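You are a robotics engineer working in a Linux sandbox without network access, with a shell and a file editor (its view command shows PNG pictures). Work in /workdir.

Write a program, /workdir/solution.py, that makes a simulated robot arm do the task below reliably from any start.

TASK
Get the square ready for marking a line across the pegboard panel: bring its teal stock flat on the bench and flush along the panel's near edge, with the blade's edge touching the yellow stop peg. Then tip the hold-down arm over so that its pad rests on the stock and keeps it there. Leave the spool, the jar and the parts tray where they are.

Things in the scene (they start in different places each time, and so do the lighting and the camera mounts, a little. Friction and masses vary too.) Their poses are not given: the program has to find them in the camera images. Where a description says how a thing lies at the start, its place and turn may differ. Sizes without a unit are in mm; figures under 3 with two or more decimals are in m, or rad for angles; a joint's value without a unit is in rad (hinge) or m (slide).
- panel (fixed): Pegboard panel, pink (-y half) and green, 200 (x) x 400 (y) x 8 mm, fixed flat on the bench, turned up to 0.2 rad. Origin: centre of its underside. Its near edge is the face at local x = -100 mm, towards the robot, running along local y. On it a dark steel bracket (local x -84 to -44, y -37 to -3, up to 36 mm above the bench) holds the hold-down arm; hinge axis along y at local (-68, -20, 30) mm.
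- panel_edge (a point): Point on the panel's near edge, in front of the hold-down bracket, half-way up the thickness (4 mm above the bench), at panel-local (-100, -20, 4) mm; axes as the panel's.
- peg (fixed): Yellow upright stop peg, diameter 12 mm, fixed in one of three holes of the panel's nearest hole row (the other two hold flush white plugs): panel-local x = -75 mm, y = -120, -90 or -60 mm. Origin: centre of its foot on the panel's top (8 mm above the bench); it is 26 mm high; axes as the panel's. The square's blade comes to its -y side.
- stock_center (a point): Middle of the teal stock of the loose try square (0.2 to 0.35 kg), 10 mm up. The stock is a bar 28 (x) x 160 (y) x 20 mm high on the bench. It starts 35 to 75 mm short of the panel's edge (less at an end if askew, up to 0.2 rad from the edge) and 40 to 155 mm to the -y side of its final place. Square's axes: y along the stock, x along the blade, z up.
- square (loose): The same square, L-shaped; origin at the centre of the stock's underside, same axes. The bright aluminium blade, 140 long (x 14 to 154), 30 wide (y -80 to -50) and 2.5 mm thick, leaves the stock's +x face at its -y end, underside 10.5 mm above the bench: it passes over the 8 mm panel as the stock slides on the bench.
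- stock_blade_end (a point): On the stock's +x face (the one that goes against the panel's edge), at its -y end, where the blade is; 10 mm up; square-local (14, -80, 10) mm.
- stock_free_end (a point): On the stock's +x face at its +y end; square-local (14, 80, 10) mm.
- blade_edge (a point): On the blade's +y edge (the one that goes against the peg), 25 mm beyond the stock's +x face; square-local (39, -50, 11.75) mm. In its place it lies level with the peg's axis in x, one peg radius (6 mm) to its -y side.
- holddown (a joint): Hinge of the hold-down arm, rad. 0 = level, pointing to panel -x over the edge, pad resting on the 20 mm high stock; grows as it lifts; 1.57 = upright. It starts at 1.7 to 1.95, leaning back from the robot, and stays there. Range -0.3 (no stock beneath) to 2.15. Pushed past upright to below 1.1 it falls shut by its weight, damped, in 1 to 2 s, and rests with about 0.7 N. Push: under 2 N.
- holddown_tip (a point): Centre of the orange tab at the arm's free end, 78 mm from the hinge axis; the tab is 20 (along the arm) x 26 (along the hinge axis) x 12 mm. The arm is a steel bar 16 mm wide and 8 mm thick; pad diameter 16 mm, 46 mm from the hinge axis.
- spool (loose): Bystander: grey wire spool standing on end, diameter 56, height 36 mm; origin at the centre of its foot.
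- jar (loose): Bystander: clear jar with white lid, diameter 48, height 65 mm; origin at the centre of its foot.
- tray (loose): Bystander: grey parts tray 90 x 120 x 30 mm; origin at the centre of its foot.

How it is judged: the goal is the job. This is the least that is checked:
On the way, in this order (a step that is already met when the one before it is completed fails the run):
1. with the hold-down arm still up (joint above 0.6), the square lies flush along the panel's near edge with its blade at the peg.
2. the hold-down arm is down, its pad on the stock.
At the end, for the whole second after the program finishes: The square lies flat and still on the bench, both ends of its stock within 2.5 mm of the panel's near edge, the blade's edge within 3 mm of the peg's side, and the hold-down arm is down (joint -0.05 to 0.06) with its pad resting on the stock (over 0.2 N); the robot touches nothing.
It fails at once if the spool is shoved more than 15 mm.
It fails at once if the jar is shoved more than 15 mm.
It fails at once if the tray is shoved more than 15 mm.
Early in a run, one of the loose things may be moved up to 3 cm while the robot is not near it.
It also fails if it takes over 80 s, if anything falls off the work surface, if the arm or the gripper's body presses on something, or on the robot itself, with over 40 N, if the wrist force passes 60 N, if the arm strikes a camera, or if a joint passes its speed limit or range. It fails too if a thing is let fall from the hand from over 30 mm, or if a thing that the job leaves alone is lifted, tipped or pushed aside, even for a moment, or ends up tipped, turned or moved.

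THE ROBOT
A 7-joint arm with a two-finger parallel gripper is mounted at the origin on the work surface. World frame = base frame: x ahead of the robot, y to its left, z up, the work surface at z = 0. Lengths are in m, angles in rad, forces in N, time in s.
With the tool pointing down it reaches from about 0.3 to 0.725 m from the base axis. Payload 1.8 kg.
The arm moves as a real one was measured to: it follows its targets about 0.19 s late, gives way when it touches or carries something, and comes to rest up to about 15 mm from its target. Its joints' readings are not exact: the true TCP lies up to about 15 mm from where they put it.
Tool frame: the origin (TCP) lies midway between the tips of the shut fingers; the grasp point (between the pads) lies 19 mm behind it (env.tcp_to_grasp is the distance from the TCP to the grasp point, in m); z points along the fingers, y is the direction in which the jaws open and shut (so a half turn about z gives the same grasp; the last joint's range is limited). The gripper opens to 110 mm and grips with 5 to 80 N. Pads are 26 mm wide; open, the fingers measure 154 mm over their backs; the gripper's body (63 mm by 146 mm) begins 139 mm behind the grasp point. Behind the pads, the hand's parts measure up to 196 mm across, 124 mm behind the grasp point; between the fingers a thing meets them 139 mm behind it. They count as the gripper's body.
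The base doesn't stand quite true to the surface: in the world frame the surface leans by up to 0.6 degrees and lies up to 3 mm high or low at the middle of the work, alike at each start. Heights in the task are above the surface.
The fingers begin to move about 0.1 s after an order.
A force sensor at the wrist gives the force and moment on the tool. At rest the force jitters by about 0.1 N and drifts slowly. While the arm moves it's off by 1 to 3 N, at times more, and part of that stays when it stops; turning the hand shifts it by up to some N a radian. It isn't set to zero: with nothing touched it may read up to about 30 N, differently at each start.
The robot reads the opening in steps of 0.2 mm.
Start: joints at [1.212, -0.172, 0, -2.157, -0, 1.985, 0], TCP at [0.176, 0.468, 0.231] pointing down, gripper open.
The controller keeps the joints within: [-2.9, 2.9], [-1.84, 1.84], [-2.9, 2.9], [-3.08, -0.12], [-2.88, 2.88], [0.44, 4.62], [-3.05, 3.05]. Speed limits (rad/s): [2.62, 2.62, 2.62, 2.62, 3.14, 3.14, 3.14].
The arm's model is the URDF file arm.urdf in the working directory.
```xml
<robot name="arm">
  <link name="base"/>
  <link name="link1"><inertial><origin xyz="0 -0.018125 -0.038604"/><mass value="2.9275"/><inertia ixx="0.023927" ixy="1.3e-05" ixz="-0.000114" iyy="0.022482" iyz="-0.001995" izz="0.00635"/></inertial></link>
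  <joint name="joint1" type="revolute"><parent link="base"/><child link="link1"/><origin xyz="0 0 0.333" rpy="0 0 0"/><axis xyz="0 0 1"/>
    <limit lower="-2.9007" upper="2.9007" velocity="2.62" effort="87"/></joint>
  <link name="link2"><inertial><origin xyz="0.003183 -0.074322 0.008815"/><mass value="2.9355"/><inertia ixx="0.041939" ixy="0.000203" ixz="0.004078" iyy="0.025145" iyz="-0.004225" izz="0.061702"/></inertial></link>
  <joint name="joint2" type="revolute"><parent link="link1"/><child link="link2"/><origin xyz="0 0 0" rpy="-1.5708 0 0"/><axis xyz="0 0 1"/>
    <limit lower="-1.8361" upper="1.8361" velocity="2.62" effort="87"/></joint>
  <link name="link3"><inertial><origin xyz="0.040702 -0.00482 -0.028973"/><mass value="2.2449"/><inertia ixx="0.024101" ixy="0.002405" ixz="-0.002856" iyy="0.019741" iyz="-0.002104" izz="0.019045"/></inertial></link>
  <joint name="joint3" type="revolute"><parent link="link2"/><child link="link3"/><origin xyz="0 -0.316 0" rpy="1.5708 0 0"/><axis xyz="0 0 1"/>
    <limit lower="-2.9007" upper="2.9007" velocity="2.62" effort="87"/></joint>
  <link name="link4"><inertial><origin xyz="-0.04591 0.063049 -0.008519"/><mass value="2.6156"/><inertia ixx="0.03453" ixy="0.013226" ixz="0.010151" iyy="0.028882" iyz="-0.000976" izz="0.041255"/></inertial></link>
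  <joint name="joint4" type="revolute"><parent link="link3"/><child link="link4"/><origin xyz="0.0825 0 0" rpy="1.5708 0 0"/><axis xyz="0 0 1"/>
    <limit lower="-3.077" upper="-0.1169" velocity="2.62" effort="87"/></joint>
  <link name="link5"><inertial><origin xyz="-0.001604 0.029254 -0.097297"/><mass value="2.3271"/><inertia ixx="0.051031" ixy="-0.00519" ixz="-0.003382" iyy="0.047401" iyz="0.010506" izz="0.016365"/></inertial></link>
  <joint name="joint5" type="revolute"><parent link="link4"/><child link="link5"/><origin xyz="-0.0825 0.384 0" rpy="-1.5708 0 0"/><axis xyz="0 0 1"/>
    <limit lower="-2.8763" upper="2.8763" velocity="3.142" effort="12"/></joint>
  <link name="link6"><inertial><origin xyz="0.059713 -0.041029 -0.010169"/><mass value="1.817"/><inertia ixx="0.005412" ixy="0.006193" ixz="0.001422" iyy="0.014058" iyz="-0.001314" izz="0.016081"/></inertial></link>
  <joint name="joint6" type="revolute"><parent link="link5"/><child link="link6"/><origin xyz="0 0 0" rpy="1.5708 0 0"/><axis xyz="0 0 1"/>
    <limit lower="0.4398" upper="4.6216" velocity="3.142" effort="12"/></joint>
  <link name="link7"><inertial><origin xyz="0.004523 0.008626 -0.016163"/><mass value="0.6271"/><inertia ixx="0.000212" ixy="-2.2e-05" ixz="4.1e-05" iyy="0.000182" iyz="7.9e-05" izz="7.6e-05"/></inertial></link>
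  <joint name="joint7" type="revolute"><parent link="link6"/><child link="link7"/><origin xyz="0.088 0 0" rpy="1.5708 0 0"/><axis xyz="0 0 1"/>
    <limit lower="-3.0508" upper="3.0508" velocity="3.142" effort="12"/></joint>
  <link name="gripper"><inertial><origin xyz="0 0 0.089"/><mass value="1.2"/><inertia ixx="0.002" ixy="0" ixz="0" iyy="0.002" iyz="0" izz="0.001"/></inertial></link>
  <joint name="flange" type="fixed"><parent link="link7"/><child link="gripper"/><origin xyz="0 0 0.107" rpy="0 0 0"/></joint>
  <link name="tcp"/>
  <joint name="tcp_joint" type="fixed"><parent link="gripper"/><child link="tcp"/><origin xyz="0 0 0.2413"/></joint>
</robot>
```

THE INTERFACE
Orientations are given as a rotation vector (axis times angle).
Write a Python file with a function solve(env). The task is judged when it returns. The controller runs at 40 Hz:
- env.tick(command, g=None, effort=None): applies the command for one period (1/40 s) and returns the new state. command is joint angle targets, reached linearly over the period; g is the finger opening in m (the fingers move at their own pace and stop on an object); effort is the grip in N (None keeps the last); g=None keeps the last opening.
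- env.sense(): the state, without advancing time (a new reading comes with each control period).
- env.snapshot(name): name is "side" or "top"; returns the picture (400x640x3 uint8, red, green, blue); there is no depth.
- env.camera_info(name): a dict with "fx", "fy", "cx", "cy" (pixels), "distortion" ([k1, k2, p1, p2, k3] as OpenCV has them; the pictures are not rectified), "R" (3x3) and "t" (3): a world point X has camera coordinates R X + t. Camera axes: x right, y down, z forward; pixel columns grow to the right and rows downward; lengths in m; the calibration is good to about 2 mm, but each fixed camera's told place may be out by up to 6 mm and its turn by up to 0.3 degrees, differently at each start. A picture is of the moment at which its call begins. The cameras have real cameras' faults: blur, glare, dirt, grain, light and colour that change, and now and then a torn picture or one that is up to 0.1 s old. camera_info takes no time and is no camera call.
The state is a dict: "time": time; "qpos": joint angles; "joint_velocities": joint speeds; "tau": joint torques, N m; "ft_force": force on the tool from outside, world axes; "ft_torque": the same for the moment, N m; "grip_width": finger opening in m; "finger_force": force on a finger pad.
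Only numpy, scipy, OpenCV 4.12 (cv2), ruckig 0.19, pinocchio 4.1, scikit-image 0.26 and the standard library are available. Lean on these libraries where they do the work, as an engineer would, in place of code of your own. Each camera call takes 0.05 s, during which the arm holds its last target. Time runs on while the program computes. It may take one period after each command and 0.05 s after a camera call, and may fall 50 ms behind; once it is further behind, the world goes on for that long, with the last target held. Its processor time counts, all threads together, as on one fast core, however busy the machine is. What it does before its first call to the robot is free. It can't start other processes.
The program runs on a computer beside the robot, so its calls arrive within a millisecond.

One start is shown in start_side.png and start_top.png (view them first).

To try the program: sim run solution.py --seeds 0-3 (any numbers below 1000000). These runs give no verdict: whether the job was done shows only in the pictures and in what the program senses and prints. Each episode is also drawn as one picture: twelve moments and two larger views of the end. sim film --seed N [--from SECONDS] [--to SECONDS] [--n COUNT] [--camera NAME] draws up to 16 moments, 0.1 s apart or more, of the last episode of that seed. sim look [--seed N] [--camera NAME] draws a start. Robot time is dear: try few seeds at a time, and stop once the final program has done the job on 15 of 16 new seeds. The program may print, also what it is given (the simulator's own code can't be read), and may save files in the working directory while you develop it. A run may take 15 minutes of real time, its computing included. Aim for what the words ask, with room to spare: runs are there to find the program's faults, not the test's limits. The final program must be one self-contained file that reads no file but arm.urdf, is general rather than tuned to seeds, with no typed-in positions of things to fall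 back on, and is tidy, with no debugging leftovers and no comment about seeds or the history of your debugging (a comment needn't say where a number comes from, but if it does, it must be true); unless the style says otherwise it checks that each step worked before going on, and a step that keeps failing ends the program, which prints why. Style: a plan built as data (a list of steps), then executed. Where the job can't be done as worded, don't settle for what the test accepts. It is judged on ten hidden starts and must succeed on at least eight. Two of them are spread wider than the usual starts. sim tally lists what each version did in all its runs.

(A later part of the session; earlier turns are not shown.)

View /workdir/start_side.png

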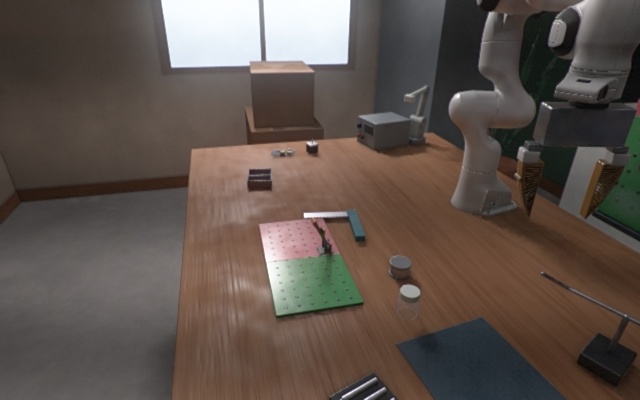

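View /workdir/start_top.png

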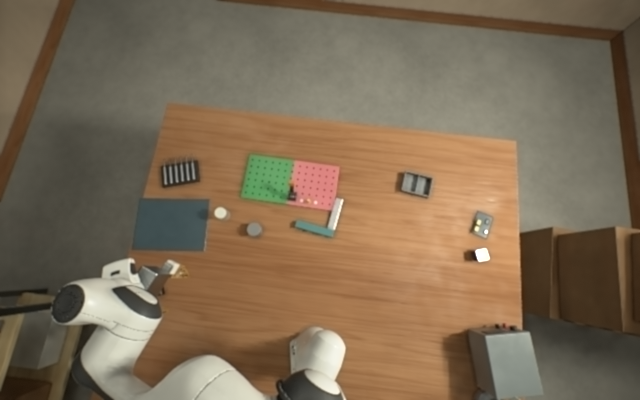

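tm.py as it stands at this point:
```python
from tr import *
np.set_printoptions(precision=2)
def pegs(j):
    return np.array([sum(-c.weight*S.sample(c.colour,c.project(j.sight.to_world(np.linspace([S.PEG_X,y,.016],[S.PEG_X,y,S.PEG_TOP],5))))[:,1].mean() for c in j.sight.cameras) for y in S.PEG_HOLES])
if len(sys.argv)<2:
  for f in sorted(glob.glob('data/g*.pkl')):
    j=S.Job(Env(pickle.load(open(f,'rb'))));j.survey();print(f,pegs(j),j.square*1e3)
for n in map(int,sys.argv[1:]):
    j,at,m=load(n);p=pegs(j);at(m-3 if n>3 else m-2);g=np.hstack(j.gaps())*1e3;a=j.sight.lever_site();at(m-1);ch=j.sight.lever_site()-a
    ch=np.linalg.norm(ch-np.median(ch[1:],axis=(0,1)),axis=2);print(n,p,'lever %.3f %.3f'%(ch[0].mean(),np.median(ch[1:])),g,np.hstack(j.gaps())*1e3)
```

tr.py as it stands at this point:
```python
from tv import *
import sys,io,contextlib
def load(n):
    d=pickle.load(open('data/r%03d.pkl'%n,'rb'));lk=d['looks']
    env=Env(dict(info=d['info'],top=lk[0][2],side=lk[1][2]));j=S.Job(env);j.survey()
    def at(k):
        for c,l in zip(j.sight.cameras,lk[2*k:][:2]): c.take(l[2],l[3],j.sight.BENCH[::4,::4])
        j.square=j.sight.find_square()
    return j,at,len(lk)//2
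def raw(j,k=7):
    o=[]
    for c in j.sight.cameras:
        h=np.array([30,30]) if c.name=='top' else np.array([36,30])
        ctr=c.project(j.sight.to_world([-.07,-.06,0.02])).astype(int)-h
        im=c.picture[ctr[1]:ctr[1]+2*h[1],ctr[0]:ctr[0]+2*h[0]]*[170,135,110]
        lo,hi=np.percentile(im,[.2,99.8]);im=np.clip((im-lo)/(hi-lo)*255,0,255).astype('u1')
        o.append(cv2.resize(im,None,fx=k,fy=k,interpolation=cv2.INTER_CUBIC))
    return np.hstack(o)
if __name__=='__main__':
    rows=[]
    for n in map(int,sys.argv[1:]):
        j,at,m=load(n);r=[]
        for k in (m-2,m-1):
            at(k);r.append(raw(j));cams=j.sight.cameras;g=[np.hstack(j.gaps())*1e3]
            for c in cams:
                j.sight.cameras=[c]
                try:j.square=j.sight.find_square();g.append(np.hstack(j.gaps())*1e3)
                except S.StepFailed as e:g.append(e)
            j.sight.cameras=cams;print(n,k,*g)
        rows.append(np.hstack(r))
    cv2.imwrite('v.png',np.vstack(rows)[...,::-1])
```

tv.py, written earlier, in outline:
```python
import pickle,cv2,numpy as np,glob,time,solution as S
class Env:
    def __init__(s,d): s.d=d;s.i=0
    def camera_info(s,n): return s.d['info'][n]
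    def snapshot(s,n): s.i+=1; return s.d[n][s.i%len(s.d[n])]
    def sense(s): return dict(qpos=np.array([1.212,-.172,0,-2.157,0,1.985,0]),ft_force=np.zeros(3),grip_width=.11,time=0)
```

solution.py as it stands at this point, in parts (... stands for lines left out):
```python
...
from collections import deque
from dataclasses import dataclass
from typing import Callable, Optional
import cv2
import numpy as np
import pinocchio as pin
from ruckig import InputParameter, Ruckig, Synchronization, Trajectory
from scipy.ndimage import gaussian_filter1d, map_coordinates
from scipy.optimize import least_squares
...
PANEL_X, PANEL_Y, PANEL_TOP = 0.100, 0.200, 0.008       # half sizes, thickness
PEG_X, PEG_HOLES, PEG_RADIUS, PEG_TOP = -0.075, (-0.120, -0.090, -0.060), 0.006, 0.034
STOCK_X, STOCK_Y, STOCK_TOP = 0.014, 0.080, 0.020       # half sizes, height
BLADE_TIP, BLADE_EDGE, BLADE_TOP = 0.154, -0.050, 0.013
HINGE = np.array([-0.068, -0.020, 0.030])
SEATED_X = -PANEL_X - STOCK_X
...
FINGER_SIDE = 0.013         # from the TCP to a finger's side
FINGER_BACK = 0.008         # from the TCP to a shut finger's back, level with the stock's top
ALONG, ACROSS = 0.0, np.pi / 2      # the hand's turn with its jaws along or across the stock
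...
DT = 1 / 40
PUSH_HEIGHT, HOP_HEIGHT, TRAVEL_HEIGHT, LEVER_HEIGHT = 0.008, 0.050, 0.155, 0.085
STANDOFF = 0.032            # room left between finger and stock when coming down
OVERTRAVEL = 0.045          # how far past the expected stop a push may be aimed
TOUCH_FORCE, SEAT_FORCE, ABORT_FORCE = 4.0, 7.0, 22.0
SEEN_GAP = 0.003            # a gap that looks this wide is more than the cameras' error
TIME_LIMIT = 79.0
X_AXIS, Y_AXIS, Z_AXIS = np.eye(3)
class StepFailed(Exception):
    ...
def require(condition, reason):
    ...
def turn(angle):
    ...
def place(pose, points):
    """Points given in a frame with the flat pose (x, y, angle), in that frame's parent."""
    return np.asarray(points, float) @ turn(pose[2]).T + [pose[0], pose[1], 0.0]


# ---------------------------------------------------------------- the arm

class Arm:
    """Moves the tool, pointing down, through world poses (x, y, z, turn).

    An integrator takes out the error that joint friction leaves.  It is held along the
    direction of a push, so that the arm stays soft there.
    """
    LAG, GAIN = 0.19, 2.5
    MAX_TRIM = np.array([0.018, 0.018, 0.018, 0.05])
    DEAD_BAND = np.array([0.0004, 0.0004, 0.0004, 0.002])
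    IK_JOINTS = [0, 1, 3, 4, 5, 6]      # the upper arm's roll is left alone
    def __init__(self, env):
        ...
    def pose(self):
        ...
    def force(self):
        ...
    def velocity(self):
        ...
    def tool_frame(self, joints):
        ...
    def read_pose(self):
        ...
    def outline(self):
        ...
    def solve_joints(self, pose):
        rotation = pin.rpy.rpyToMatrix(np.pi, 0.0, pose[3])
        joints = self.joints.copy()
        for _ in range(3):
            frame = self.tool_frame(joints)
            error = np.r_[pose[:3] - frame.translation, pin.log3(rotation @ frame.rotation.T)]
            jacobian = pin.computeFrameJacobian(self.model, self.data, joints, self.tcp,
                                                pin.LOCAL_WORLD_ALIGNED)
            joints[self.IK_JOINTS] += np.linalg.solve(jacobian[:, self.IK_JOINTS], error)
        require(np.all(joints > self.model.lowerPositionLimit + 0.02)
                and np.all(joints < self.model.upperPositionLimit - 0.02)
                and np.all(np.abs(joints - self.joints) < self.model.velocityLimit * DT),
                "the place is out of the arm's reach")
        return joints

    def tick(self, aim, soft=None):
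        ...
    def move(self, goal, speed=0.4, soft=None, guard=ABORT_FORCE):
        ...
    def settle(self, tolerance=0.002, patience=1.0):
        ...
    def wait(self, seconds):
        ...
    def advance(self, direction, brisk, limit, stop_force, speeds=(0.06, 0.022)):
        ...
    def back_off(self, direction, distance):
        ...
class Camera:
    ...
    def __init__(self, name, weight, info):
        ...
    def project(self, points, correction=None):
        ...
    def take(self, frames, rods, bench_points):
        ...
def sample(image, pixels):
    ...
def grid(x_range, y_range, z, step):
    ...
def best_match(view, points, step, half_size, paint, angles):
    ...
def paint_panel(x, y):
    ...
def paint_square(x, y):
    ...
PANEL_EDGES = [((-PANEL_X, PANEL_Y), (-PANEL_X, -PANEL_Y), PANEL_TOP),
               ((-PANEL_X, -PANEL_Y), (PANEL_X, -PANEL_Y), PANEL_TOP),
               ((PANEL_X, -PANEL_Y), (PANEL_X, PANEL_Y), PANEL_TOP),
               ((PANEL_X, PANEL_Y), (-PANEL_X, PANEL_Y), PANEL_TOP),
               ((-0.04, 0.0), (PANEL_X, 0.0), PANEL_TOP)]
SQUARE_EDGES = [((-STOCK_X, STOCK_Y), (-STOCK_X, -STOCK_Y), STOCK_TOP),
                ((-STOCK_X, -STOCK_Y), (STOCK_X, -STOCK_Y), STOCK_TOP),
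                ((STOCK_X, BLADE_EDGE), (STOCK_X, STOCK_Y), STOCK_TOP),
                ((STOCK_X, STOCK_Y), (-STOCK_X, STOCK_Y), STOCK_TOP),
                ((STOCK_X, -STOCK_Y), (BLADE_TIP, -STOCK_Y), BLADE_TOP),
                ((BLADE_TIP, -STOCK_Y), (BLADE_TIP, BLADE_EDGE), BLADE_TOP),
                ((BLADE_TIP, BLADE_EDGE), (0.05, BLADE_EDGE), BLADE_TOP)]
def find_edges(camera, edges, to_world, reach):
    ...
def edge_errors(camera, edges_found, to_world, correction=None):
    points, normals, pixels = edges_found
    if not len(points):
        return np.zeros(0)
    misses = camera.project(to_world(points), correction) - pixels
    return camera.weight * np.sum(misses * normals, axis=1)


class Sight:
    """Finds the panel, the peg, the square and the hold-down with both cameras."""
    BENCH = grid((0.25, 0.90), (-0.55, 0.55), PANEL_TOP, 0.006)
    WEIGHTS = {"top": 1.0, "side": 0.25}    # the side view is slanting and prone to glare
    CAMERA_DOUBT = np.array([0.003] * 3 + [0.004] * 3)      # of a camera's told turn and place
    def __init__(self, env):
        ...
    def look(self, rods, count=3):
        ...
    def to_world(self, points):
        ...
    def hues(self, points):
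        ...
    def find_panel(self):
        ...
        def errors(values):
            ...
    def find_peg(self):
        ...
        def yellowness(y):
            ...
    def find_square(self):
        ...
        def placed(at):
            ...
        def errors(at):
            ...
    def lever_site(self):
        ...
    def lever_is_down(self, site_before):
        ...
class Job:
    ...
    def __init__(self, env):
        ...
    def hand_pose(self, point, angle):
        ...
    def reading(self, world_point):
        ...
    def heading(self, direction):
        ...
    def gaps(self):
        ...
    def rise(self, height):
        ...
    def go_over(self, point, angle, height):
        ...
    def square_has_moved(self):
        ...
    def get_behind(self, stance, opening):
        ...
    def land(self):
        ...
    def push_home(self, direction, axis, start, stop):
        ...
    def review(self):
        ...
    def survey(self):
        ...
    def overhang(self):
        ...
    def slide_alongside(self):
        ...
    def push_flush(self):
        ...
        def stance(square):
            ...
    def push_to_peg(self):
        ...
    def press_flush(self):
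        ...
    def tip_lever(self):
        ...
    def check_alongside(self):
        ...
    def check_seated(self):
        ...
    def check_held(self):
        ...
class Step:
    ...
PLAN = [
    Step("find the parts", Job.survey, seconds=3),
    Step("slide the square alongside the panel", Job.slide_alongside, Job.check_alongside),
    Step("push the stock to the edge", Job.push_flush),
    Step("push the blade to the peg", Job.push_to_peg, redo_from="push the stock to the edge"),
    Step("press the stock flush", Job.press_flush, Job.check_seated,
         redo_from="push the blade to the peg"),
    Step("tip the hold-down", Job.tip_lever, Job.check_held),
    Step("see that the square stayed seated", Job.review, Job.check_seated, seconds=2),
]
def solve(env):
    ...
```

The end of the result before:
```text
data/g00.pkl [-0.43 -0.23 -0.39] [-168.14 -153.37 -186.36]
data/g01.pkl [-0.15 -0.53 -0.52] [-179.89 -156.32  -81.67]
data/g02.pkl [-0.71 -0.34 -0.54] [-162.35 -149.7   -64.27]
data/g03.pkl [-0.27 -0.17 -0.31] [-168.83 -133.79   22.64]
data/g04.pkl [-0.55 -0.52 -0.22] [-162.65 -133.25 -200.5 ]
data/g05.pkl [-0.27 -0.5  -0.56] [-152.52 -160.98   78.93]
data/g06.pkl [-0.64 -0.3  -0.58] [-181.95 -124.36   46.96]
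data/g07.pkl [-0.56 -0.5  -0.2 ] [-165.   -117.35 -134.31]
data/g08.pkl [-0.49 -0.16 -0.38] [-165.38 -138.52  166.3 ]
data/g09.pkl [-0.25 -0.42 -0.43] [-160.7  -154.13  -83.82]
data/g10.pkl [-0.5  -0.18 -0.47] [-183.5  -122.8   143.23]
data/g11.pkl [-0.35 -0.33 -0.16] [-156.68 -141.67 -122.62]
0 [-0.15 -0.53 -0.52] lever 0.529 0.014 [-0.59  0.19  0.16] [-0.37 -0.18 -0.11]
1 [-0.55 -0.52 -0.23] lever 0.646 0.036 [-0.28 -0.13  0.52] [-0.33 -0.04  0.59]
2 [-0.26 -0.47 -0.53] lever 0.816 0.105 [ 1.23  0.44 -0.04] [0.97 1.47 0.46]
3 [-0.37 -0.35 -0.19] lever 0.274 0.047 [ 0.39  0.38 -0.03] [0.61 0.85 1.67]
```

```bash
cd /workdir; cat solution.py tail.txt > dev.py; sim run dev.py --seeds 100-105 | grep -v drawn
```

```text
seed 100: ran (41.18 s, 0.48 s of it while the program computed)
  peaks (forces smoothed over 0.04 s; joint_speed as a share of its limit): {'wrist_N': 9.84, 'joint_speed': 0.59}
  printed:
       0.7 sq [-169.5 -128.7  192.4]
    0.7 s, done: find the parts
    0.7 s, done: slide the square alongside the panel
       4.2 sq [-167.8 -128.1  183.4]
       offset [5.3 0.  4.5]
    11.5 s, done: push the stock to the edge
       offset [ 5.3 -8.3  5.6]
    19.8 s, done: push the blade to the peg
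       offset [ 6.3 -8.3  4. ]
       30.5 sq [-114.7  -46.8   -4.7]
    seen gaps: stock 1.1 and 0.3 mm, peg 1.0 mm
    30.5 s, done: press the stock flush
       39.2 sq [-114.6  -46.7   -7.4]
    39.2 s, done: tip the hold-down
       39.8 sq [-114.8  -46.9   -4.1]
    seen gaps: stock 1.1 and 0.4 mm, peg 1.1 mm
    39.8 s, done: see that the square stayed seated
       log 7 peg -0.09
seed 101: ran (40.96 s, 0.56 s of it while the program computed)
  peaks (forces smoothed over 0.04 s; joint_speed as a share of its limit): {'wrist_N': 10.02, 'joint_speed': 0.58}
  printed:
       0.8 sq [-175.  -135.5   -4.7]
    0.8 s, done: find the parts
    0.8 s, done: slide the square alongside the panel
       4.6 sq [-174.1 -134.7  -12.2]
       offset [0.4 0.  5.6]
    11.4 s, done: push the stock to the edge
       offset [ 0.4 -8.8  6.3]
    20.1 s, done: push the blade to the peg
       offset [ 2.  -8.8  4.2]
       30.4 sq [-114.5  -17.1   -0.9]
    seen gaps: stock 0.6 and 0.5 mm, peg 1.1 mm
    30.4 s, done: press the stock flush
       39.0 sq [-114.7  -17.1   -0.3]
    39.0 s, done: tip the hold-down
       39.7 sq [-114.7  -17.    -1.3]
    seen gaps: stock 0.8 and 0.6 mm, peg 1.0 mm
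    39.7 s, done: see that the square stayed seated
       log 6 peg -0.06
seed 102: ran (40.81 s, 0.48 s of it while the program computed)
  peaks (forces smoothed over 0.04 s; joint_speed as a share of its limit): {'wrist_N': 9.41, 'joint_speed': 0.59}
  printed:
       0.7 sq [-166.1 -132.2 -144.9]
    0.7 s, done: find the parts
    0.7 s, done: slide the square alongside the panel
       4.2 sq [-163.9 -131.9 -156.5]
       offset [-0.1  0.   4.7]
    11.2 s, done: push the stock to the edge
       offset [ -0.1 -13.    5.7]
    19.4 s, done: push the blade to the peg
       offset [  0.9 -13.    4.1]
       30.1 sq [-114.6  -47.5   -2.6]
    seen gaps: stock 0.8 and 0.4 mm, peg 1.6 mm
    30.1 s, done: press the stock flush
       38.8 sq [-114.7  -47.8    0.8]
    38.8 s, done: tip the hold-down
       39.5 sq [-114.7  -47.6   -0.2]
    seen gaps: stock 0.7 and 0.7 mm, peg 1.6 mm
    39.5 s, done: see that the square stayed seated
       log 5 peg -0.09
seed 103: ran (39.49 s, 0.57 s of it while the program computed)
  peaks (forces smoothed over 0.04 s; joint_speed as a share of its limit): {'wrist_N': 10.19, 'joint_speed': 0.59}
  printed:
       0.8 sq [-152.  -135.  -191.2]
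    0.8 s, done: find the parts
    0.8 s, done: slide the square alongside the panel
       4.2 sq [-151.2 -135.  -193.1]
       offset [4.4 0.  4.3]
    11.0 s, done: push the stock to the edge
       offset [  4.4 -15.8   5. ]
    18.5 s, done: push the blade to the peg
       offset [  5.2 -15.8   3.7]
       28.9 sq [-114.   -76.1    3.9]
    seen gaps: stock -0.4 and 0.3 mm, peg -0.1 mm
    28.9 s, done: press the stock flush
       37.5 sq [-114.2  -76.6   10.3]
    37.5 s, done: tip the hold-down
       38.2 sq [-114.1  -76.6    9.4]
    seen gaps: stock -0.6 and 0.9 mm, peg 0.2 mm
    38.2 s, done: see that the square stayed seated
       log 4 peg -0.12
seed 104: ran (40.88 s, 0.36 s of it while the program computed)
  peaks (forces smoothed over 0.04 s; joint_speed as a share of its limit): {'wrist_N': 9.72, 'joint_speed': 0.59}
  printed:
       0.7 sq [-179.4 -126.2   20.8]
    0.7 s, done: find the parts
    0.7 s, done: slide the square alongside the panel
       4.1 sq [-178.9 -126.1   17. ]
       offset [2.5 0.  4.2]
    11.2 s, done: push the stock to the edge
       offset [ 2.5 -8.2  5.3]
    19.5 s, done: push the blade to the peg
       offset [ 3.3 -8.2  3.8]
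       30.2 sq [-114.6  -45.8   -6.3]
    seen gaps: stock 1.1 and 0.1 mm, peg 0.0 mm
    30.2 s, done: press the stock flush
       38.9 sq [-114.6  -45.9   -5. ]
    38.9 s, done: tip the hold-down
       39.6 sq [-114.5  -45.8   -5.5]
    seen gaps: stock 1.0 and 0.1 mm, peg 0.0 mm
    39.6 s, done: see that the square stayed seated
       log 8 peg -0.09
seed 105: ran (41.26 s, 0.61 s of it while the program computed)
  peaks (forces smoothed over 0.04 s; joint_speed as a share of its limit): {'wrist_N': 9.64, 'joint_speed': 0.59}
  printed:
       0.8 sq [-169.5 -137.6   89.7]
    0.8 s, done: find the parts
    0.8 s, done: slide the square alongside the panel
       4.3 sq [-168.2 -136.3   75.9]
       offset [0.5 0.  4.5]
    11.2 s, done: push the stock to the edge
       offset [  0.5 -11.    5.3]
    19.9 s, done: push the blade to the peg
       offset [  1.4 -11.    3.5]
       30.7 sq [-114.3  -16.7   -1.6]
    seen gaps: stock 0.4 and 0.2 mm, peg 0.8 mm
    30.7 s, done: press the stock flush
       39.3 sq [-114.4  -16.6   -2.5]
    39.3 s, done: tip the hold-down
       40.0 sq [-114.3  -16.7   -1.7]
    seen gaps: stock 0.4 and 0.2 mm, peg 0.7 mm
    40.0 s, done: see that the square stayed seated
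       log 9 peg -0.06
6 run
```

```bash
cd /workdir; python tm.py 4 5 6 7 8 9; cat > te.py <<'E'
from tr import *
o=[]
for n in map(int,sys.argv[1:]):
    j,at,m=load(n);c=j.sight.cameras[0];G=S.grid((.28,.82),(-.52,.56),0.02,.0025)[::-1,::-1];px=c.project(G);a=S.sample(c.picture,px);at(m-1);b=S.sample(c.picture,px)
    d=np.clip(np.dstack([a.mean(2),b.mean(2),b.mean(2)])*130,0,255).astype('u1')
    r=raw(j,5);d=cv2.resize(d,None,fx=300/d.shape[0],fy=300/d.shape[0]);o.append(np.hstack([r[:,:300+360],d[:300]])[:, :1250])
    o[-1]=cv2.resize(o[-1],None,fx=.76,fy=.76)
if len(o)%2:o.append(0*o[0])
cv2.imwrite('v.png',np.vstack([np.hstack(o[i:i+2]) for i in range(0,len(o),2)])[...,::-1])
E
python te.py 0 1 2 3 4 5 6 7 8 9; sim tally
```

View /workdir/v.png

```text
4 [-0.23 -0.5  -0.52] lever 0.896 0.079 [-0.35  0.27 -0.09] [-0.64  0.86  0.22]
5 [-0.51 -0.24 -0.49] lever 0.758 0.021 [0.76 0.35 1.59] [0.73 0.7  1.64]
6 [-0.54 -0.51 -0.2 ] lever 0.641 0.033 [0.62 0.48 1.1 ] [0.81 0.59 1.01]
7 [-0.52 -0.2  -0.46] lever 0.718 0.037 [1.08 0.33 1.03] [1.09 0.44 1.1 ]
8 [-0.47 -0.17 -0.47] lever 0.662 0.036 [1.14 0.13 0.01] [0.96 0.07 0.05]
9 [-0.46 -0.42 -0.19] lever 0.451 0.023 [0.41 0.16 0.78] [0.44 0.17 0.75]
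version 1, grab.py: 2 runs, on seeds 0-1; peak wrist force 0 N, highest fall 0 mm, largest shift of a thing to be left alone 0 mm
version 2, explore.py: 1 runs, on seeds 0; peak wrist force 15 N, highest fall 0 mm, largest shift of a thing to be left alone 0 mm
version 3, grab.py: 10 runs, on seeds 2-11; peak wrist force 0 N, highest fall 0 mm, largest shift of a thing to be left alone 0 mm
version 4, dev.py: 1 runs, on seeds 1; peak wrist force 10 N, highest fall 0 mm, largest shift of a thing to be left alone 0 mm
version 5, dev.py: 3 runs, on seeds 3-4,11; peak wrist force 11 N, highest fall 0 mm, largest shift of a thing to be left alone 0 mm
version 6, dev.py: 6 runs, on seeds 100-105; peak wrist force 10 N, highest fall 0 mm, largest shift of a thing to be left alone 0 mm
The program as it stands hasn't run.
```

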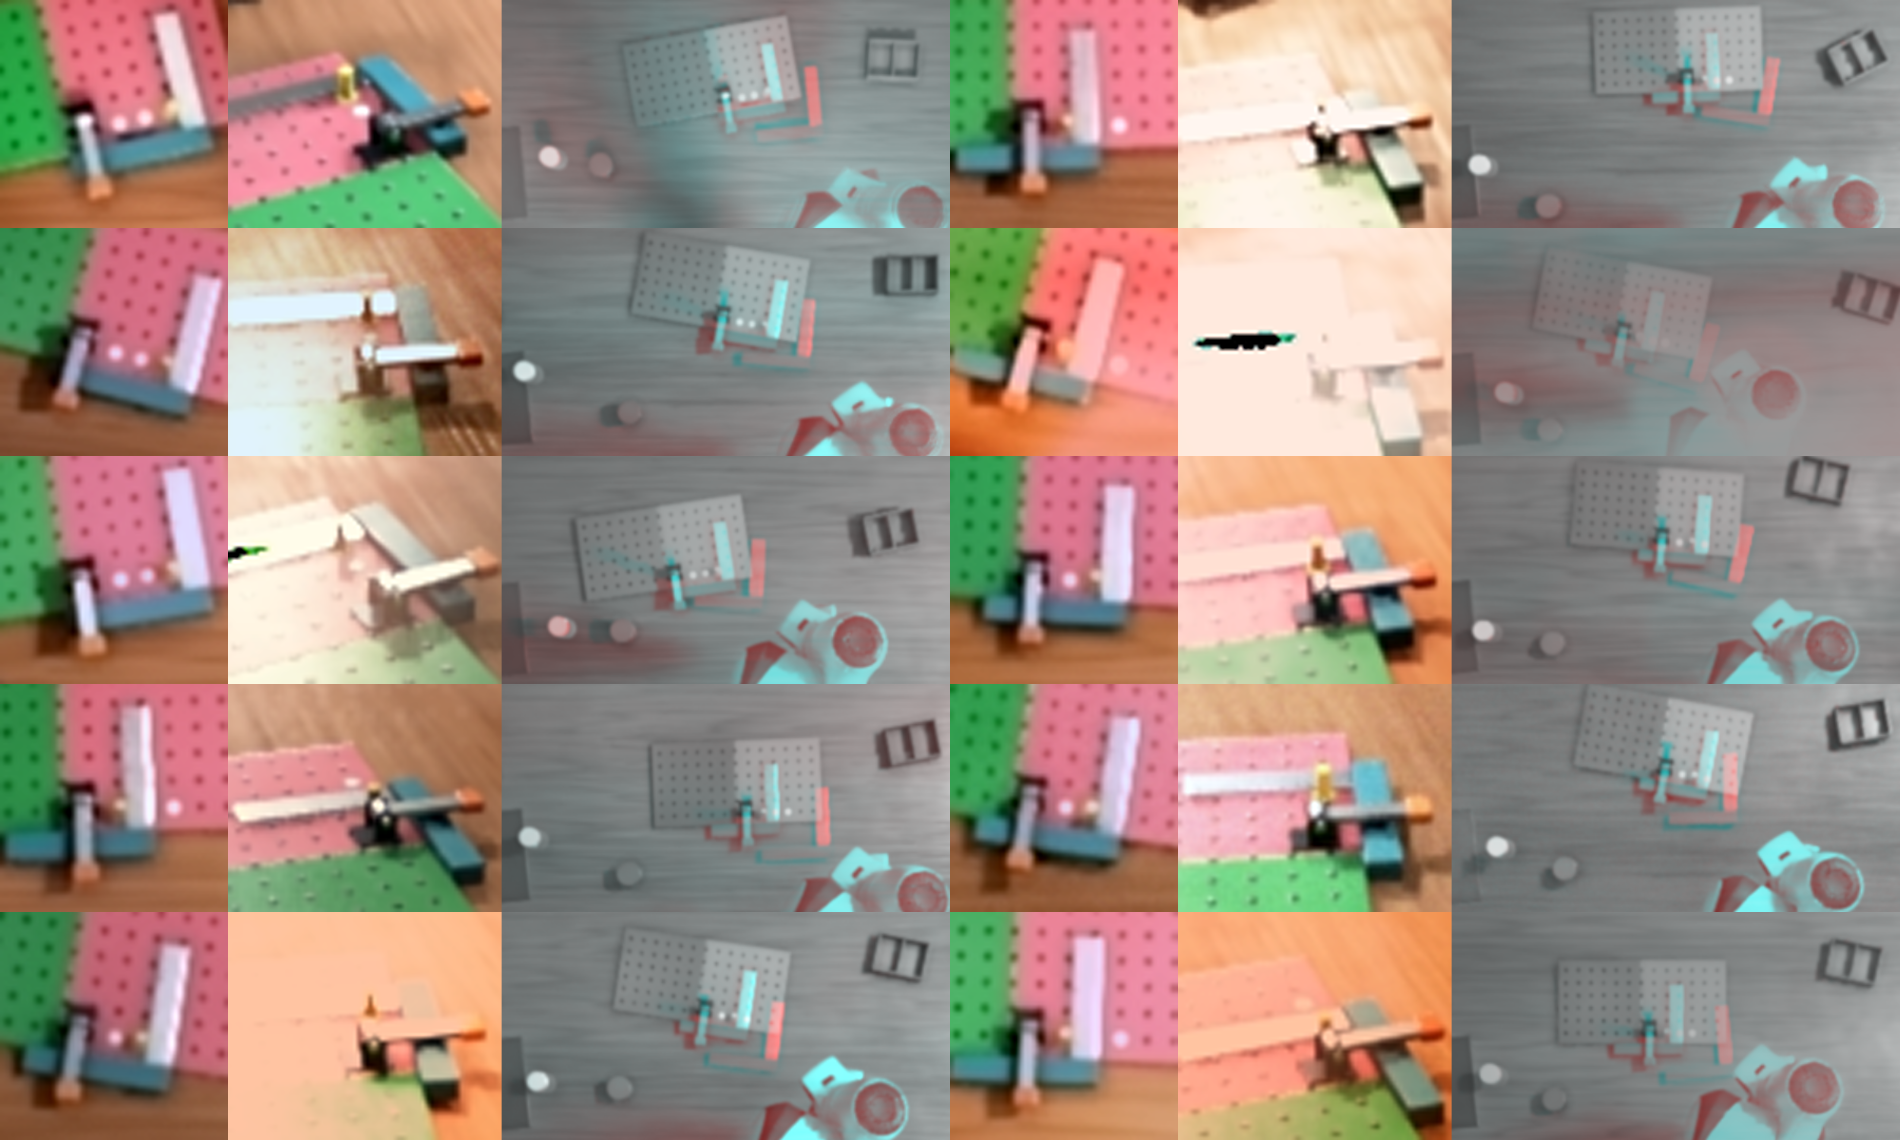

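```bash
cd /workdir; python - <<'E'
s=open('solution.py').read()
def rep(a,b,n=1):
    global s
    assert s.count(a)>=1,a
    s=s.replace(a,b)
rep('''        rotation = pin.rpy.rpyToMatrix(np.pi, 0.0, pose[3])
''','''        radius = np.hypot(*pose[:2])
        lean = 3.0 * max(0.0, radius - self.UPRIGHT_REACH)
        rotation = (pin.exp3(lean * np.array([pose[1], -pose[0], 0.0]) / radius)
                    @ pin.rpy.rpyToMatrix(np.pi, 0.0, pose[3]))
''')
rep("    IK_JOINTS =","    UPRIGHT_REACH = 0.68                # further out, the fingers point a little outwards\n    IK_JOINTS =")
rep("grid((0.25, 0.90), (-0.55, 0.55), PANEL_TOP, 0.006)","grid((0.28, 0.96), (-0.50, 0.64), PANEL_TOP, 0.006)")
open('solution.py','w').write(s)
E
python - <<'E'
from tv import *
a=S.Arm(Env({}));p=a.aim.copy()
for g in ([.32,-.15,.155,0],[.32,-.15,.0,0],[.76,.27,.165,1.9],[.76,.27,.09,1.9],[.5,-.3,.01,-.6]):
    for x in np.linspace(p,g,100): a.joints=a.solve_joints(x)
    p=np.array(g);print(g,a.joints*10,a.tool_frame(a.joints).rotation[:,2]*10)
E
python tm.py | cut -c1-70
cat > faultA.txt <<'E'

# injected: first sighting 30 mm out; first seated check fails; first tip skipped
_sv=Job.survey
def sv(j): _sv(j); j.square=j.square+[0.025,0.017,0.0]
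cnt={'c':0,'t':0}
def cs(j):
    Job.check_seated(j); cnt['c']+=1; require(cnt['c']>1,'INJECTED')
def tl(j):
    cnt['t']+=1
    if cnt['t']==1: j.open_site=j.sight.lever_site(); j.review()
    else: Job.tip_lever(j)
from dataclasses import replace
PLAN[0]=replace(PLAN[0],action=sv);PLAN[4]=replace(PLAN[4],check=cs);PLAN[5]=replace(PLAN[5],action=tl)
E
cat > faultB.txt <<'E'

# injected: shove the square far out first
def shove(j):
    j.get_behind(lambda s:(place(s,[0.006,STOCK_Y+0.045,0]),s[2]),0.0)
    h=j.heading(turn(j.square[2])@-Y_AXIS); d=0.037+0.255+j.square[1]
    j.arm.advance(h,d,d,SEAT_FORCE);j.arm.wait(.3);j.arm.back_off(h,.01);j.review();j.bench_felt=False;j.offset[:]=0
PLAN.insert(1,Step('SHOVE',shove))
E
cat solution.py tail.txt faultA.txt > devA.py; cat solution.py tail.txt faultB.txt > devB.py; sim run devA.py --seeds 101;  sim run devB.py --seeds 1,3
```

```text
[0.32, -0.15, 0.155, 0] [ -4.4  -5.7   0.  -27.2  -0.   21.5  -4.4] [  0.  -0. -10.]
[0.32, -0.15, 0.0, 0] [ -4.4  -1.8   0.  -28.7  -0.   26.9  -4.4] [ -0.  -0. -10.]
[0.76, 0.27, 0.165, 1.9] [  3.4   4.9   0.  -16.   -0.   24.7 -15.6] [ 3.5  1.2 -9.3]
[0.76, 0.27, 0.09, 1.9] [  3.4   5.8   0.  -16.5  -0.   26.1 -15.6] [ 3.5  1.2 -9.3]
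[0.5, -0.3, 0.01, -0.6] [ -5.4   3.5   0.  -21.   -0.   24.5   0.6] [ -0.  -0. -10.]
data/g00.pkl [-0.42 -0.22 -0.38] [-168.09 -153.31 -186.51]
data/g01.pkl [-0.11 -0.5  -0.5 ] [-179.91 -156.32  -81.7 ]
data/g02.pkl [-0.7  -0.33 -0.54] [-162.28 -149.65  -64.63]
data/g03.pkl [-0.27 -0.17 -0.31] [-168.71 -133.74   22.02]
data/g04.pkl [-0.54 -0.51 -0.21] [-162.66 -133.31 -200.13]
data/g05.pkl [-0.25 -0.49 -0.55] [-152.51 -160.96   78.83]
data/g06.pkl [-0.64 -0.29 -0.58] [-181.92 -124.33   47.16]
data/g07.pkl [-0.57 -0.5  -0.19] [-164.97 -117.31 -134.64]
data/g08.pkl [-0.52 -0.18 -0.41] [-165.37 -138.45  166.04]
data/g09.pkl [-0.24 -0.42 -0.43] [-160.62 -154.22  -83.9 ]
data/g10.pkl [-0.51 -0.18 -0.48] [-183.48 -122.76  142.96]
data/g11.pkl [-0.34 -0.32 -0.15] [-156.68 -141.67 -122.65]
seed 101: stopped at 64.02 s: the program stopped with an error, or used up its computing time (64.02 s, 0.89 s of it while the program computed)
  peaks (forces smoothed over 0.04 s; joint_speed as a share of its limit): {'wrist_N': 10.32, 'joint_speed': 0.58}
  printed:
    Traceback (most recent call last):
      File "/workdir/devA.py", line 711, in solve
        pickle.dump(dict(log=np.array(log),looks=looks,panel=J[0].sight.panel,info={c:env.camera_info(c) for c in('top','side')}),open('data/r%03d.pkl'%n,'wb'))
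        ~~~~~~~~~~~^^^^^^^^^^^^^^^^^^^^^^^^^^^^^^^^^^^^^^^^^^^^^^^^^^^^^^^^^^^^^^^^^^^^^^^^^^^^^^^^^^^^^^^^^^^^^^^^^^^^^^^^^^^^^^^^^^^^^^^^^^^^^^^^^^^^^^^^^^^^^
    OSError: [Errno 27] File too large
       0.8 sq [-175.  -135.5   -5.1]
    0.8 s, done: find the parts
    0.8 s, done: slide the square alongside the panel
       4.5 sq [-173.4 -137.4    3.1]
       7.0 sq [-174.9 -135.7   -3.4]
       offset [0.5 0.  5.7]
    15.9 s, done: push the stock to the edge
       offset [ 0.5 -8.6  6.3]
    24.6 s, done: push the blade to the peg
       offset [ 2.1 -8.6  4.2]
       34.9 sq [-114.6  -17.    -1. ]
    seen gaps: stock 0.7 and 0.5 mm, peg 1.1 mm
    failed to press the stock flush: INJECTED
       35.6 sq [-114.6  -17.    -0.9]
       offset [ 2.1 -8.7  5.1]
    43.3 s, done: push the blade to the peg
       offset [ 2.5 -8.7  4.2]
       53.5 sq [-114.5  -17.    -2. ]
    seen gaps: stock 0.7 and 0.4 mm, peg 1.1 mm
    53.5 s, done: press the stock flush
       54.2 sq [-114.5  -17.    -1.7]
    failed to tip the hold-down: the hold-down is not seen on the stock
       54.9 sq [-114.5  -17.1    0.4]
       63.4 sq [-114.6  -17.1   -0.3]
    63.4 s, done: tip the hold-down
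       64.0 sq [-114.6  -16.9   -2.1]
    seen gaps: stock 0.8 and 0.5 mm, peg 1.0 mm
    64.0 s, done: see that the square stayed seated
       log 10 peg -0.06
seed 101 drawn, picture: /workdir/pics/film_24_101.png
1 run
seed 1: ran (63.78 s, 0.62 s of it while the program computed)
  peaks (forces smoothed over 0.04 s; joint_speed as a share of its limit): {'wrist_N': 9.43, 'joint_speed': 0.57}
  printed:
       0.7 sq [-179.8 -156.2  -82.7]
    0.7 s, done: find the parts
       4.1 sq [-180.2 -156.1  -82.4]
       13.4 sq [-181.5 -238.1  -64.2]
    13.4 s, done: SHOVE
       16.1 sq [-181.1 -238.9  -57.4]
       25.5 sq [-168.8 -102.1 -111.8]
    25.5 s, done: slide the square alongside the panel
       offset [5.4 0.  5.3]
    35.6 s, done: push the stock to the edge
       offset [  5.4 -19.4   5.9]
    42.5 s, done: push the blade to the peg
       offset [  5.8 -19.4   4.6]
       52.9 sq [-113.8  -76.2    4. ]
    seen gaps: stock -0.5 and 0.2 mm, peg 0.1 mm
    52.9 s, done: press the stock flush
       61.8 sq [-113.7  -75.9    0.7]
    61.8 s, done: tip the hold-down
       62.4 sq [-113.7  -76.     1.4]
    seen gaps: stock -0.4 and -0.2 mm, peg -0.0 mm
    62.4 s, done: see that the square stayed seated
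       log 11 peg -0.12
seed 3: ran (71.78 s, 0.7 s of it while the program computed)
  peaks (forces smoothed over 0.04 s; joint_speed as a share of its limit): {'wrist_N': 9.46, 'joint_speed': 0.58}
  printed:
       0.7 sq [-162.7 -133.3 -199.4]
    0.7 s, done: find the parts
       4.6 sq [-188.5 -150.6  585.1]
       7.4 sq [-162.7 -133.2 -200.2]
       19.7 sq [-183.6 -239.1 -187.2]
    19.7 s, done: SHOVE
       22.4 sq [-183.6 -237.8 -188.2]
       31.9 sq [-156.7 -111.9 -224.6]
    31.9 s, done: slide the square alongside the panel
       offset [3.8 0.  5.6]
    41.9 s, done: push the stock to the edge
       offset [  3.8 -13.    6.2]
    50.3 s, done: push the blade to the peg
       offset [  4.8 -13.    4.4]
       61.0 sq [-113.8  -16.7    2.4]
    seen gaps: stock -0.4 and 0.0 mm, peg 0.6 mm
    61.0 s, done: press the stock flush
       69.8 sq [-113.9  -16.7    2.6]
    69.8 s, done: tip the hold-down
       70.5 sq [-113.8  -16.7    2.5]
    seen gaps: stock -0.4 and -0.0 mm, peg 0.6 mm
    70.5 s, done: see that the square stayed seated
       log 12 peg -0.06
seed 1 drawn, picture: /workdir/pics/film_26_1.png
seed 3 drawn, picture: /workdir/pics/film_26_3.png
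2 run
```

```bash
cd /workdir; sed -n 1,50p solution.py; echo ...; sed -n '/^class Sight/,$p' solution.py; awk 'length>100' solution.py
```

```text
"""Seat a try square against a pegboard panel and its stop peg, then shut the hold-down.

The cameras find things to a few millimetres; the last of it is done by touch, pushing the
square against its stops with the fingers.  PLAN, at the end of the file, lists the steps.
Places are in the panel's frame, in metres, unless they are said to be in the world's.
"""
from collections import deque
from dataclasses import dataclass
from typing import Callable, Optional

import cv2
import numpy as np
import pinocchio as pin
from ruckig import InputParameter, Ruckig, Synchronization, Trajectory
from scipy.ndimage import gaussian_filter1d, map_coordinates
from scipy.optimize import least_squares

# The parts.
PANEL_X, PANEL_Y, PANEL_TOP = 0.100, 0.200, 0.008       # half sizes, thickness
PEG_X, PEG_HOLES, PEG_RADIUS, PEG_TOP = -0.075, (-0.120, -0.090, -0.060), 0.006, 0.034
STOCK_X, STOCK_Y, STOCK_TOP = 0.014, 0.080, 0.020       # half sizes, height
BLADE_TIP, BLADE_EDGE, BLADE_TOP = 0.154, -0.050, 0.013
HINGE = np.array([-0.068, -0.020, 0.030])
SEATED_X = -PANEL_X - STOCK_X

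# The hand.  A finger is a wedge: its sides are upright, its back slopes.
FINGER_SIDE = 0.013         # from the TCP to a finger's side
FINGER_BACK = 0.008         # from the TCP to a shut finger's back, level with the stock's top
ALONG, ACROSS = 0.0, np.pi / 2      # the hand's turn with its jaws along or across the stock

# The motions.
DT = 1 / 40
PUSH_HEIGHT, HOP_HEIGHT, TRAVEL_HEIGHT, LEVER_HEIGHT = 0.008, 0.050, 0.155, 0.085
STANDOFF = 0.032            # room left between finger and stock when coming down
OVERTRAVEL = 0.045          # how far past the expected stop a push may be aimed
TOUCH_FORCE, SEAT_FORCE, ABORT_FORCE = 4.0, 7.0, 22.0
SEEN_GAP = 0.003            # a gap that looks this wide is more than the cameras' error
TIME_LIMIT = 79.0

X_AXIS, Y_AXIS, Z_AXIS = np.eye(3)


class StepFailed(Exception):
    """A step did not do its work; the text says why."""


def require(condition, reason):
    if not condition:
        raise StepFailed(reason)

...
class Sight:
    """Finds the panel, the peg, the square and the hold-down with both cameras."""
    BENCH = grid((0.28, 0.96), (-0.50, 0.64), PANEL_TOP, 0.006)
    WEIGHTS = {"top": 1.0, "side": 0.25}    # the side view is slanting and prone to glare
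    CAMERA_DOUBT = np.array([0.003] * 3 + [0.004] * 3)      # of a camera's told turn and place

    def __init__(self, env):
        self.env = env
        self.cameras = [Camera(name, weight, env.camera_info(name))
                        for name, weight in self.WEIGHTS.items()]
        self.panel = None       # its pose in the world

    def look(self, rods, count=3):
        for camera in self.cameras:
            frames = [self.env.snapshot(camera.name) for _ in range(count)]
            camera.take(frames, rods, self.BENCH[::4, ::4])

    def to_world(self, points):
        return place(self.panel, points)

    def hues(self, points):
        """Greenness and blueness at world points, from whichever cameras see them."""
        total, weight = 0.0, 1e-3
        for camera in self.cameras:
            pixels = camera.project(points)
            clear = camera.weight * sample(camera.clear, pixels)[..., None]
            brightness = sample(camera.picture, pixels).mean(axis=-1, keepdims=True)
            total = total + clear * sample(camera.colour, pixels) / (brightness + 0.1)
            weight = weight + clear
        return total / weight

    def find_panel(self):
        """Fit the panel's pose, and correct the cameras so that both agree with it."""
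        self.panel, score = best_match(self.hues(self.BENCH), self.BENCH, 0.006, (0.15, 0.24),
                                       paint_panel, np.arange(-0.45, 0.46, 0.03))
        require(score > 0.5, "the panel is not to be seen")

        def errors(values):
            corrections = values[3:].reshape(-1, 6)
            return np.concatenate(
                [edge_errors(camera, edges, lambda p: place(values[:3], p), correction)
                 for camera, edges, correction in zip(self.cameras, found, corrections)]
                + [0.4 * (corrections / self.CAMERA_DOUBT).ravel()])

        for reach in (6, 3, 2):
            found = [find_edges(c, PANEL_EDGES, self.to_world, reach) for c in self.cameras]
            guess = np.concatenate([self.panel] + [c.correction for c in self.cameras])
            fit = least_squares(errors, guess, loss="soft_l1", f_scale=0.5, x_scale=0.003, ftol=1e-4)
            self.panel = fit.x[:3]
            for camera, correction in zip(self.cameras, fit.x[3:].reshape(-1, 6)):
                camera.correction = correction
        require(np.sum(np.abs(fit.fun) < 1) > 100, "the panel's outline does not fit")

    def find_peg(self):
        """The y of the hole that looks yellowest."""
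        def yellowness(y):
            total = 0.0
            for camera in self.cameras:
                points = np.linspace([PEG_X, y, PANEL_TOP + 0.008], [PEG_X, y, PEG_TOP], 5)
                pixels = camera.project(self.to_world(points))
                total -= camera.weight * sample(camera.colour, pixels)[:, 1].mean()
            return total

        return max(PEG_HOLES, key=yellowness)

    def find_square(self):
        """The square's pose (x, y, angle) in the panel's frame."""
        points = grid((-0.34, -0.04), (-0.48, 0.18), 0.015, 0.004)
        hues = self.hues(self.to_world(points))
        teal = np.clip(np.minimum(hues[..., 0], 2 * hues[..., 1]), 0, None)
        pose, score = best_match(teal, points, 0.004, (0.06, 0.10), paint_square,
                                 np.arange(-0.6, 0.61, 0.04))
        require(score > 0.4, "the square is not to be seen")

        def placed(at):
            return lambda p: self.to_world(place(at, p))

        def errors(at):
            return np.concatenate([edge_errors(camera, edges, placed(at))
                                   for camera, edges in zip(self.cameras, found)])

        for reach in (3, 2, 1.5):
            found = [find_edges(c, SQUARE_EDGES, placed(pose), reach) for c in self.cameras]
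            require(sum(len(edges[0]) for edges in found) > 25, "the square's edges are hidden")
            pose = least_squares(errors, pose, loss="soft_l1", f_scale=0.4,
                                 x_scale=[0.001, 0.001, 0.01], ftol=1e-4).x
        return pose

    def lever_site(self):
        """The top view of a strip where the shut hold-down lies, and of strips to either side."""
        sideways = np.array([0.0, -0.045, -0.030, 0.030, 0.045])
        bar = HINGE + 0.004 * Z_AXIS - np.linspace(0.034, 0.084, 14)[:, None] * X_AXIS
        top = self.cameras[0]
        return sample(top.picture, top.project(self.to_world(bar + sideways[:, None, None] * Y_AXIS)))

    def lever_is_down(self, site_before):
        """Whether the hold-down's own strip has changed much more than the ones beside it."""
        change = self.lever_site() - site_before
        change = np.linalg.norm(change - np.median(change[1:], axis=(0, 1)), axis=2)
        return change[0].mean() > 2.5 * np.median(change[1:]) + 0.04


# ---------------------------------------------------------------- the job

class Job:
    """What is known so far, and the actions and checks that the plan is made of."""

    def __init__(self, env):
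        self.arm, self.sight = Arm(env), Sight(env)
        self.peg_y = self.square = self.open_site = None
        self.offset = np.zeros(3)       # the arm's reading less the tool's true place, as felt
        self.bench_felt = False
        self.standoff = STANDOFF

    def hand_pose(self, point, angle):
        """The world pose to aim at, for the tool to be at a point of the panel's frame."""
        return np.r_[self.sight.to_world(point + self.offset), self.sight.panel[2] + angle]

    def reading(self, world_point):
        return (world_point - np.r_[self.sight.panel[:2], 0.0]) @ turn(self.sight.panel[2])

    def heading(self, direction):
        return turn(self.sight.panel[2]) @ direction / np.linalg.norm(direction)

    def gaps(self):
        """From each end of the stock to the panel's edge, and from the blade to the peg."""
        ends = place(self.square, [[STOCK_X, -STOCK_Y, 0], [STOCK_X, STOCK_Y, 0]])
        peg = (np.array([PEG_X, self.peg_y, 0]) - np.r_[self.square[:2], 0]) @ turn(self.square[2])
        return -PANEL_X - ends[:, 0], peg[1] - PEG_RADIUS - BLADE_EDGE

    def rise(self, height):
        goal = self.arm.aim.copy()
        if goal[2] < height + self.offset[2]:
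            goal[2] = height + self.offset[2]
            self.arm.move(goal, guard=np.inf)

    def go_over(self, point, angle, height):
        """Rise, and cross to above a point; a long way is crossed above everything."""
        goal = self.hand_pose(np.r_[point[:2], height], angle)
        far = np.linalg.norm((goal - self.arm.aim)[:2]) > 0.22
        self.rise(TRAVEL_HEIGHT if far else height)
        if self.arm.aim[2] > goal[2] + 0.02:
            self.arm.move(self.hand_pose(np.r_[point[:2], TRAVEL_HEIGHT], angle))
        self.arm.move(goal)

    def square_has_moved(self):
        """A glance past the arm; a square that cannot be made out counts as moved."""
        self.sight.look(self.arm.outline())
        try:
            return np.linalg.norm((self.sight.find_square() - self.square) * [1, 1, 0.1]) > 0.010
        except StepFailed:
            return True

    def get_behind(self, stance, opening):
        """Bring the fingers down at stance(square), a point and a turn; returns the point."""
        self.rise(HOP_HEIGHT)
        self.arm.opening = opening
        self.go_over(*stance(self.square), HOP_HEIGHT)
        self.arm.settle(0.004)
        if not self.bench_felt and self.square_has_moved():
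            self.review()
            self.go_over(*stance(self.square), HOP_HEIGHT)
            self.arm.settle(0.004)
        self.land()
        return stance(self.square)[0]

    def land(self):
        """Feel for the bench, then hold the fingertips just above it."""
        doubt = 0.008 if self.bench_felt else 0.020
        drop = self.arm.aim[2] - self.offset[2]
        touch = self.arm.advance(-Z_AXIS, drop - doubt - 0.004, drop + 0.04, TOUCH_FORCE)
        require(touch is not None, "the fingers did not find the bench")
        self.arm.back_off(-Z_AXIS, PUSH_HEIGHT)
        if touch[2] - self.offset[2] > doubt:
            self.standoff += 0.012
            raise StepFailed("the fingers came down on something")
        self.offset[2], self.bench_felt = touch[2], True
        self.arm.settle()

    def push_home(self, direction, axis, start, stop):
        """Push from `start` until the square stops, with the tool at about `stop` on an axis."""
        heading, distance = self.heading(direction), stop - start[axis]
        contact = self.arm.advance(heading, distance - 0.008, distance + OVERTRAVEL, SEAT_FORCE)
        self.arm.back_off(heading, 0.012)
        require(contact is not None, "the square met no stop")
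        offset = self.reading(contact)[axis] - stop
        require(abs(offset) < 0.035, f"the square stopped {offset * 1000:+.0f} mm from its place")
        self.offset[axis] = offset

    def review(self):
        """Swing out of both cameras' way, and find the square afresh."""
        self.rise(TRAVEL_HEIGHT)
        x, y, _ = self.sight.to_world([-PANEL_X, min(self.square[1] - STOCK_Y, self.peg_y), 0.0])
        bearing = np.arctan2(y, x) - 0.42
        self.arm.move(np.r_[0.38 * np.cos(bearing), 0.38 * np.sin(bearing), self.arm.aim[2:]])
        self.arm.settle(0.01)
        self.sight.look(self.arm.outline(), count=5)
        self.square = self.sight.find_square()

    # Actions.

    def survey(self):
        self.sight.look(self.arm.outline(), count=5)
        self.sight.find_panel()
        self.peg_y = self.sight.find_peg()
        self.square = self.sight.find_square()

    def overhang(self):
        """How far the stock's blade end lies beyond the panel's end."""
        return -PANEL_Y - place(self.square, [0, -STOCK_Y, 0])[1]

    def slide_alongside(self):
        """Push the stock's end with the flat of a finger's back, along the stock's own line."""
        if self.overhang() < 0.02:
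            return
        self.get_behind(lambda square: (
            place(square, [0.004, -STOCK_Y - FINGER_BACK - self.standoff, 0]), square[2] + ALONG), 0.0)
        heading = self.heading(turn(self.square[2]) @ Y_AXIS)
        distance = self.standoff + self.overhang()
        self.arm.advance(heading, distance, distance, SEAT_FORCE)
        self.arm.wait(Arm.LAG)
        self.arm.back_off(heading, 0.008)
        self.review()

    def push_flush(self):
        """Push the stock's back with both fingers, spread, so that it turns square as it goes."""
        def stance(square):
            back = place(square, [[-STOCK_X, -0.05, 0], [-STOCK_X, 0.05, 0]])
            x = back[:, 0].min() - FINGER_SIDE - self.standoff
            return np.array([x, back[:, 1].mean(), 0]), ALONG

        start = self.get_behind(stance, 0.08)
        self.push_home(X_AXIS, 0, start, SEATED_X - STOCK_X - FINGER_SIDE)
        self.square = np.array([SEATED_X, self.square[1], 0.0])

    def push_to_peg(self):
        """Push the stock's end, outboard of the square's weight so that it hugs the edge."""
        start = self.get_behind(lambda square: (
            place(square, [-0.001, -STOCK_Y - FINGER_SIDE - self.standoff, 0]), ACROSS), 0.0)
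        seated_y = self.peg_y - PEG_RADIUS - BLADE_EDGE
        self.push_home(Y_AXIS, 1, start, seated_y - STOCK_Y - FINGER_SIDE)
        self.square = np.array([SEATED_X, seated_y, 0.0])

    def press_flush(self):
        """Press the stock home at one place, leaning a little towards the peg."""
        start = self.get_behind(lambda square: (
            place(square, [-STOCK_X - FINGER_BACK - 0.6 * self.standoff, -0.015, 0]), ACROSS), 0.0)
        self.push_home(X_AXIS + 0.1 * Y_AXIS, 0, start, SEATED_X - STOCK_X - FINGER_BACK)
        self.review()

    def tip_lever(self):
        """Come down behind the hold-down's tab and draw it over until it falls."""
        if self.open_site is None:
            self.open_site = self.sight.lever_site()
        behind = np.array([HINGE[0] + 0.072, HINGE[1], LEVER_HEIGHT])
        stroke = 0.072 + 0.052
        self.arm.opening = 0.0
        self.go_over(behind, ACROSS, TRAVEL_HEIGHT)
        self.arm.settle(0.005)
        self.arm.move(self.hand_pose(behind, ACROSS), speed=0.1, guard=10.0)
        self.arm.settle()
        heading = self.heading(-X_AXIS)
        if self.arm.advance(heading, stroke, stroke, SEAT_FORCE) is not None:
            self.arm.back_off(heading, 0.012)
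            raise StepFailed("the hold-down would not move")
        self.arm.wait(0.4)
        self.review()

    # Checks by sight; push_home makes those by touch.

    def check_alongside(self):
        require(self.overhang() < 0.035, "the blade still lies beyond the panel's end")

    def check_seated(self):
        ends, peg = self.gaps()
        print(f"seen gaps: stock {ends[0] * 1000:.1f} and {ends[1] * 1000:.1f} mm, "
              f"peg {peg * 1000:.1f} mm")
        require(all(-2 * SEEN_GAP < gap < SEEN_GAP for gap in [*ends, peg]), "the square is not seated")

    def check_held(self):
        require(self.sight.lever_is_down(self.open_site), "the hold-down is not seen on the stock")


# ---------------------------------------------------------------- the plan

@dataclass(frozen=True)
class Step:
    name: str
    action: Callable
    check: Optional[Callable] = None
    seconds: float = 11.0               # the step is not begun with less time left than this
    redo_from: Optional[str] = None     # where to go back to if it fails; itself if None
    tries: int = 3


PLAN = [
    Step("find the parts", Job.survey, seconds=3),
    Step("slide the square alongside the panel", Job.slide_alongside, Job.check_alongside),
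    Step("push the stock to the edge", Job.push_flush),
    Step("push the blade to the peg", Job.push_to_peg, redo_from="push the stock to the edge"),
    Step("press the stock flush", Job.press_flush, Job.check_seated,
         redo_from="push the blade to the peg"),
    Step("tip the hold-down", Job.tip_lever, Job.check_held),
    Step("see that the square stayed seated", Job.review, Job.check_seated, seconds=2),
]


def solve(env):
    job = Job(env)
    names = [step.name for step in PLAN]
    failures = dict.fromkeys(names, 0)
    index, failed = 0, False
    while index < len(PLAN):
        step = PLAN[index]
        if env.sense()["time"] + step.seconds > TIME_LIMIT:
            print(f"stopped: no time is left to {step.name}")
            break
        try:
            if failed and job.square is not None:
                job.review()
            step.action(job)
            if step.check:
                step.check(job)
        except StepFailed as reason:
            failures[step.name] += 1
            print(f"failed to {step.name}: {reason}")
            if failures[step.name] == step.tries:
                print(f"stopped after {step.tries} tries")
                break
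            index, failed = names.index(step.redo_from or step.name), True
        else:
            print(f"{env.sense()['time']:.1f} s, done: {step.name}")
            index, failed = index + 1, False
    job.rise(TRAVEL_HEIGHT)
        self.matrix = np.array([[info["fx"], 0, info["cx"]], [0, info["fy"], info["cy"]], [0, 0, 1]])
            fit = least_squares(errors, guess, loss="soft_l1", f_scale=0.5, x_scale=0.003, ftol=1e-4)
        return sample(top.picture, top.project(self.to_world(bar + sideways[:, None, None] * Y_AXIS)))
            place(square, [0.004, -STOCK_Y - FINGER_BACK - self.standoff, 0]), square[2] + ALONG), 0.0)
        require(all(-2 * SEEN_GAP < gap < SEEN_GAP for gap in [*ends, peg]), "the square is not seated")
```

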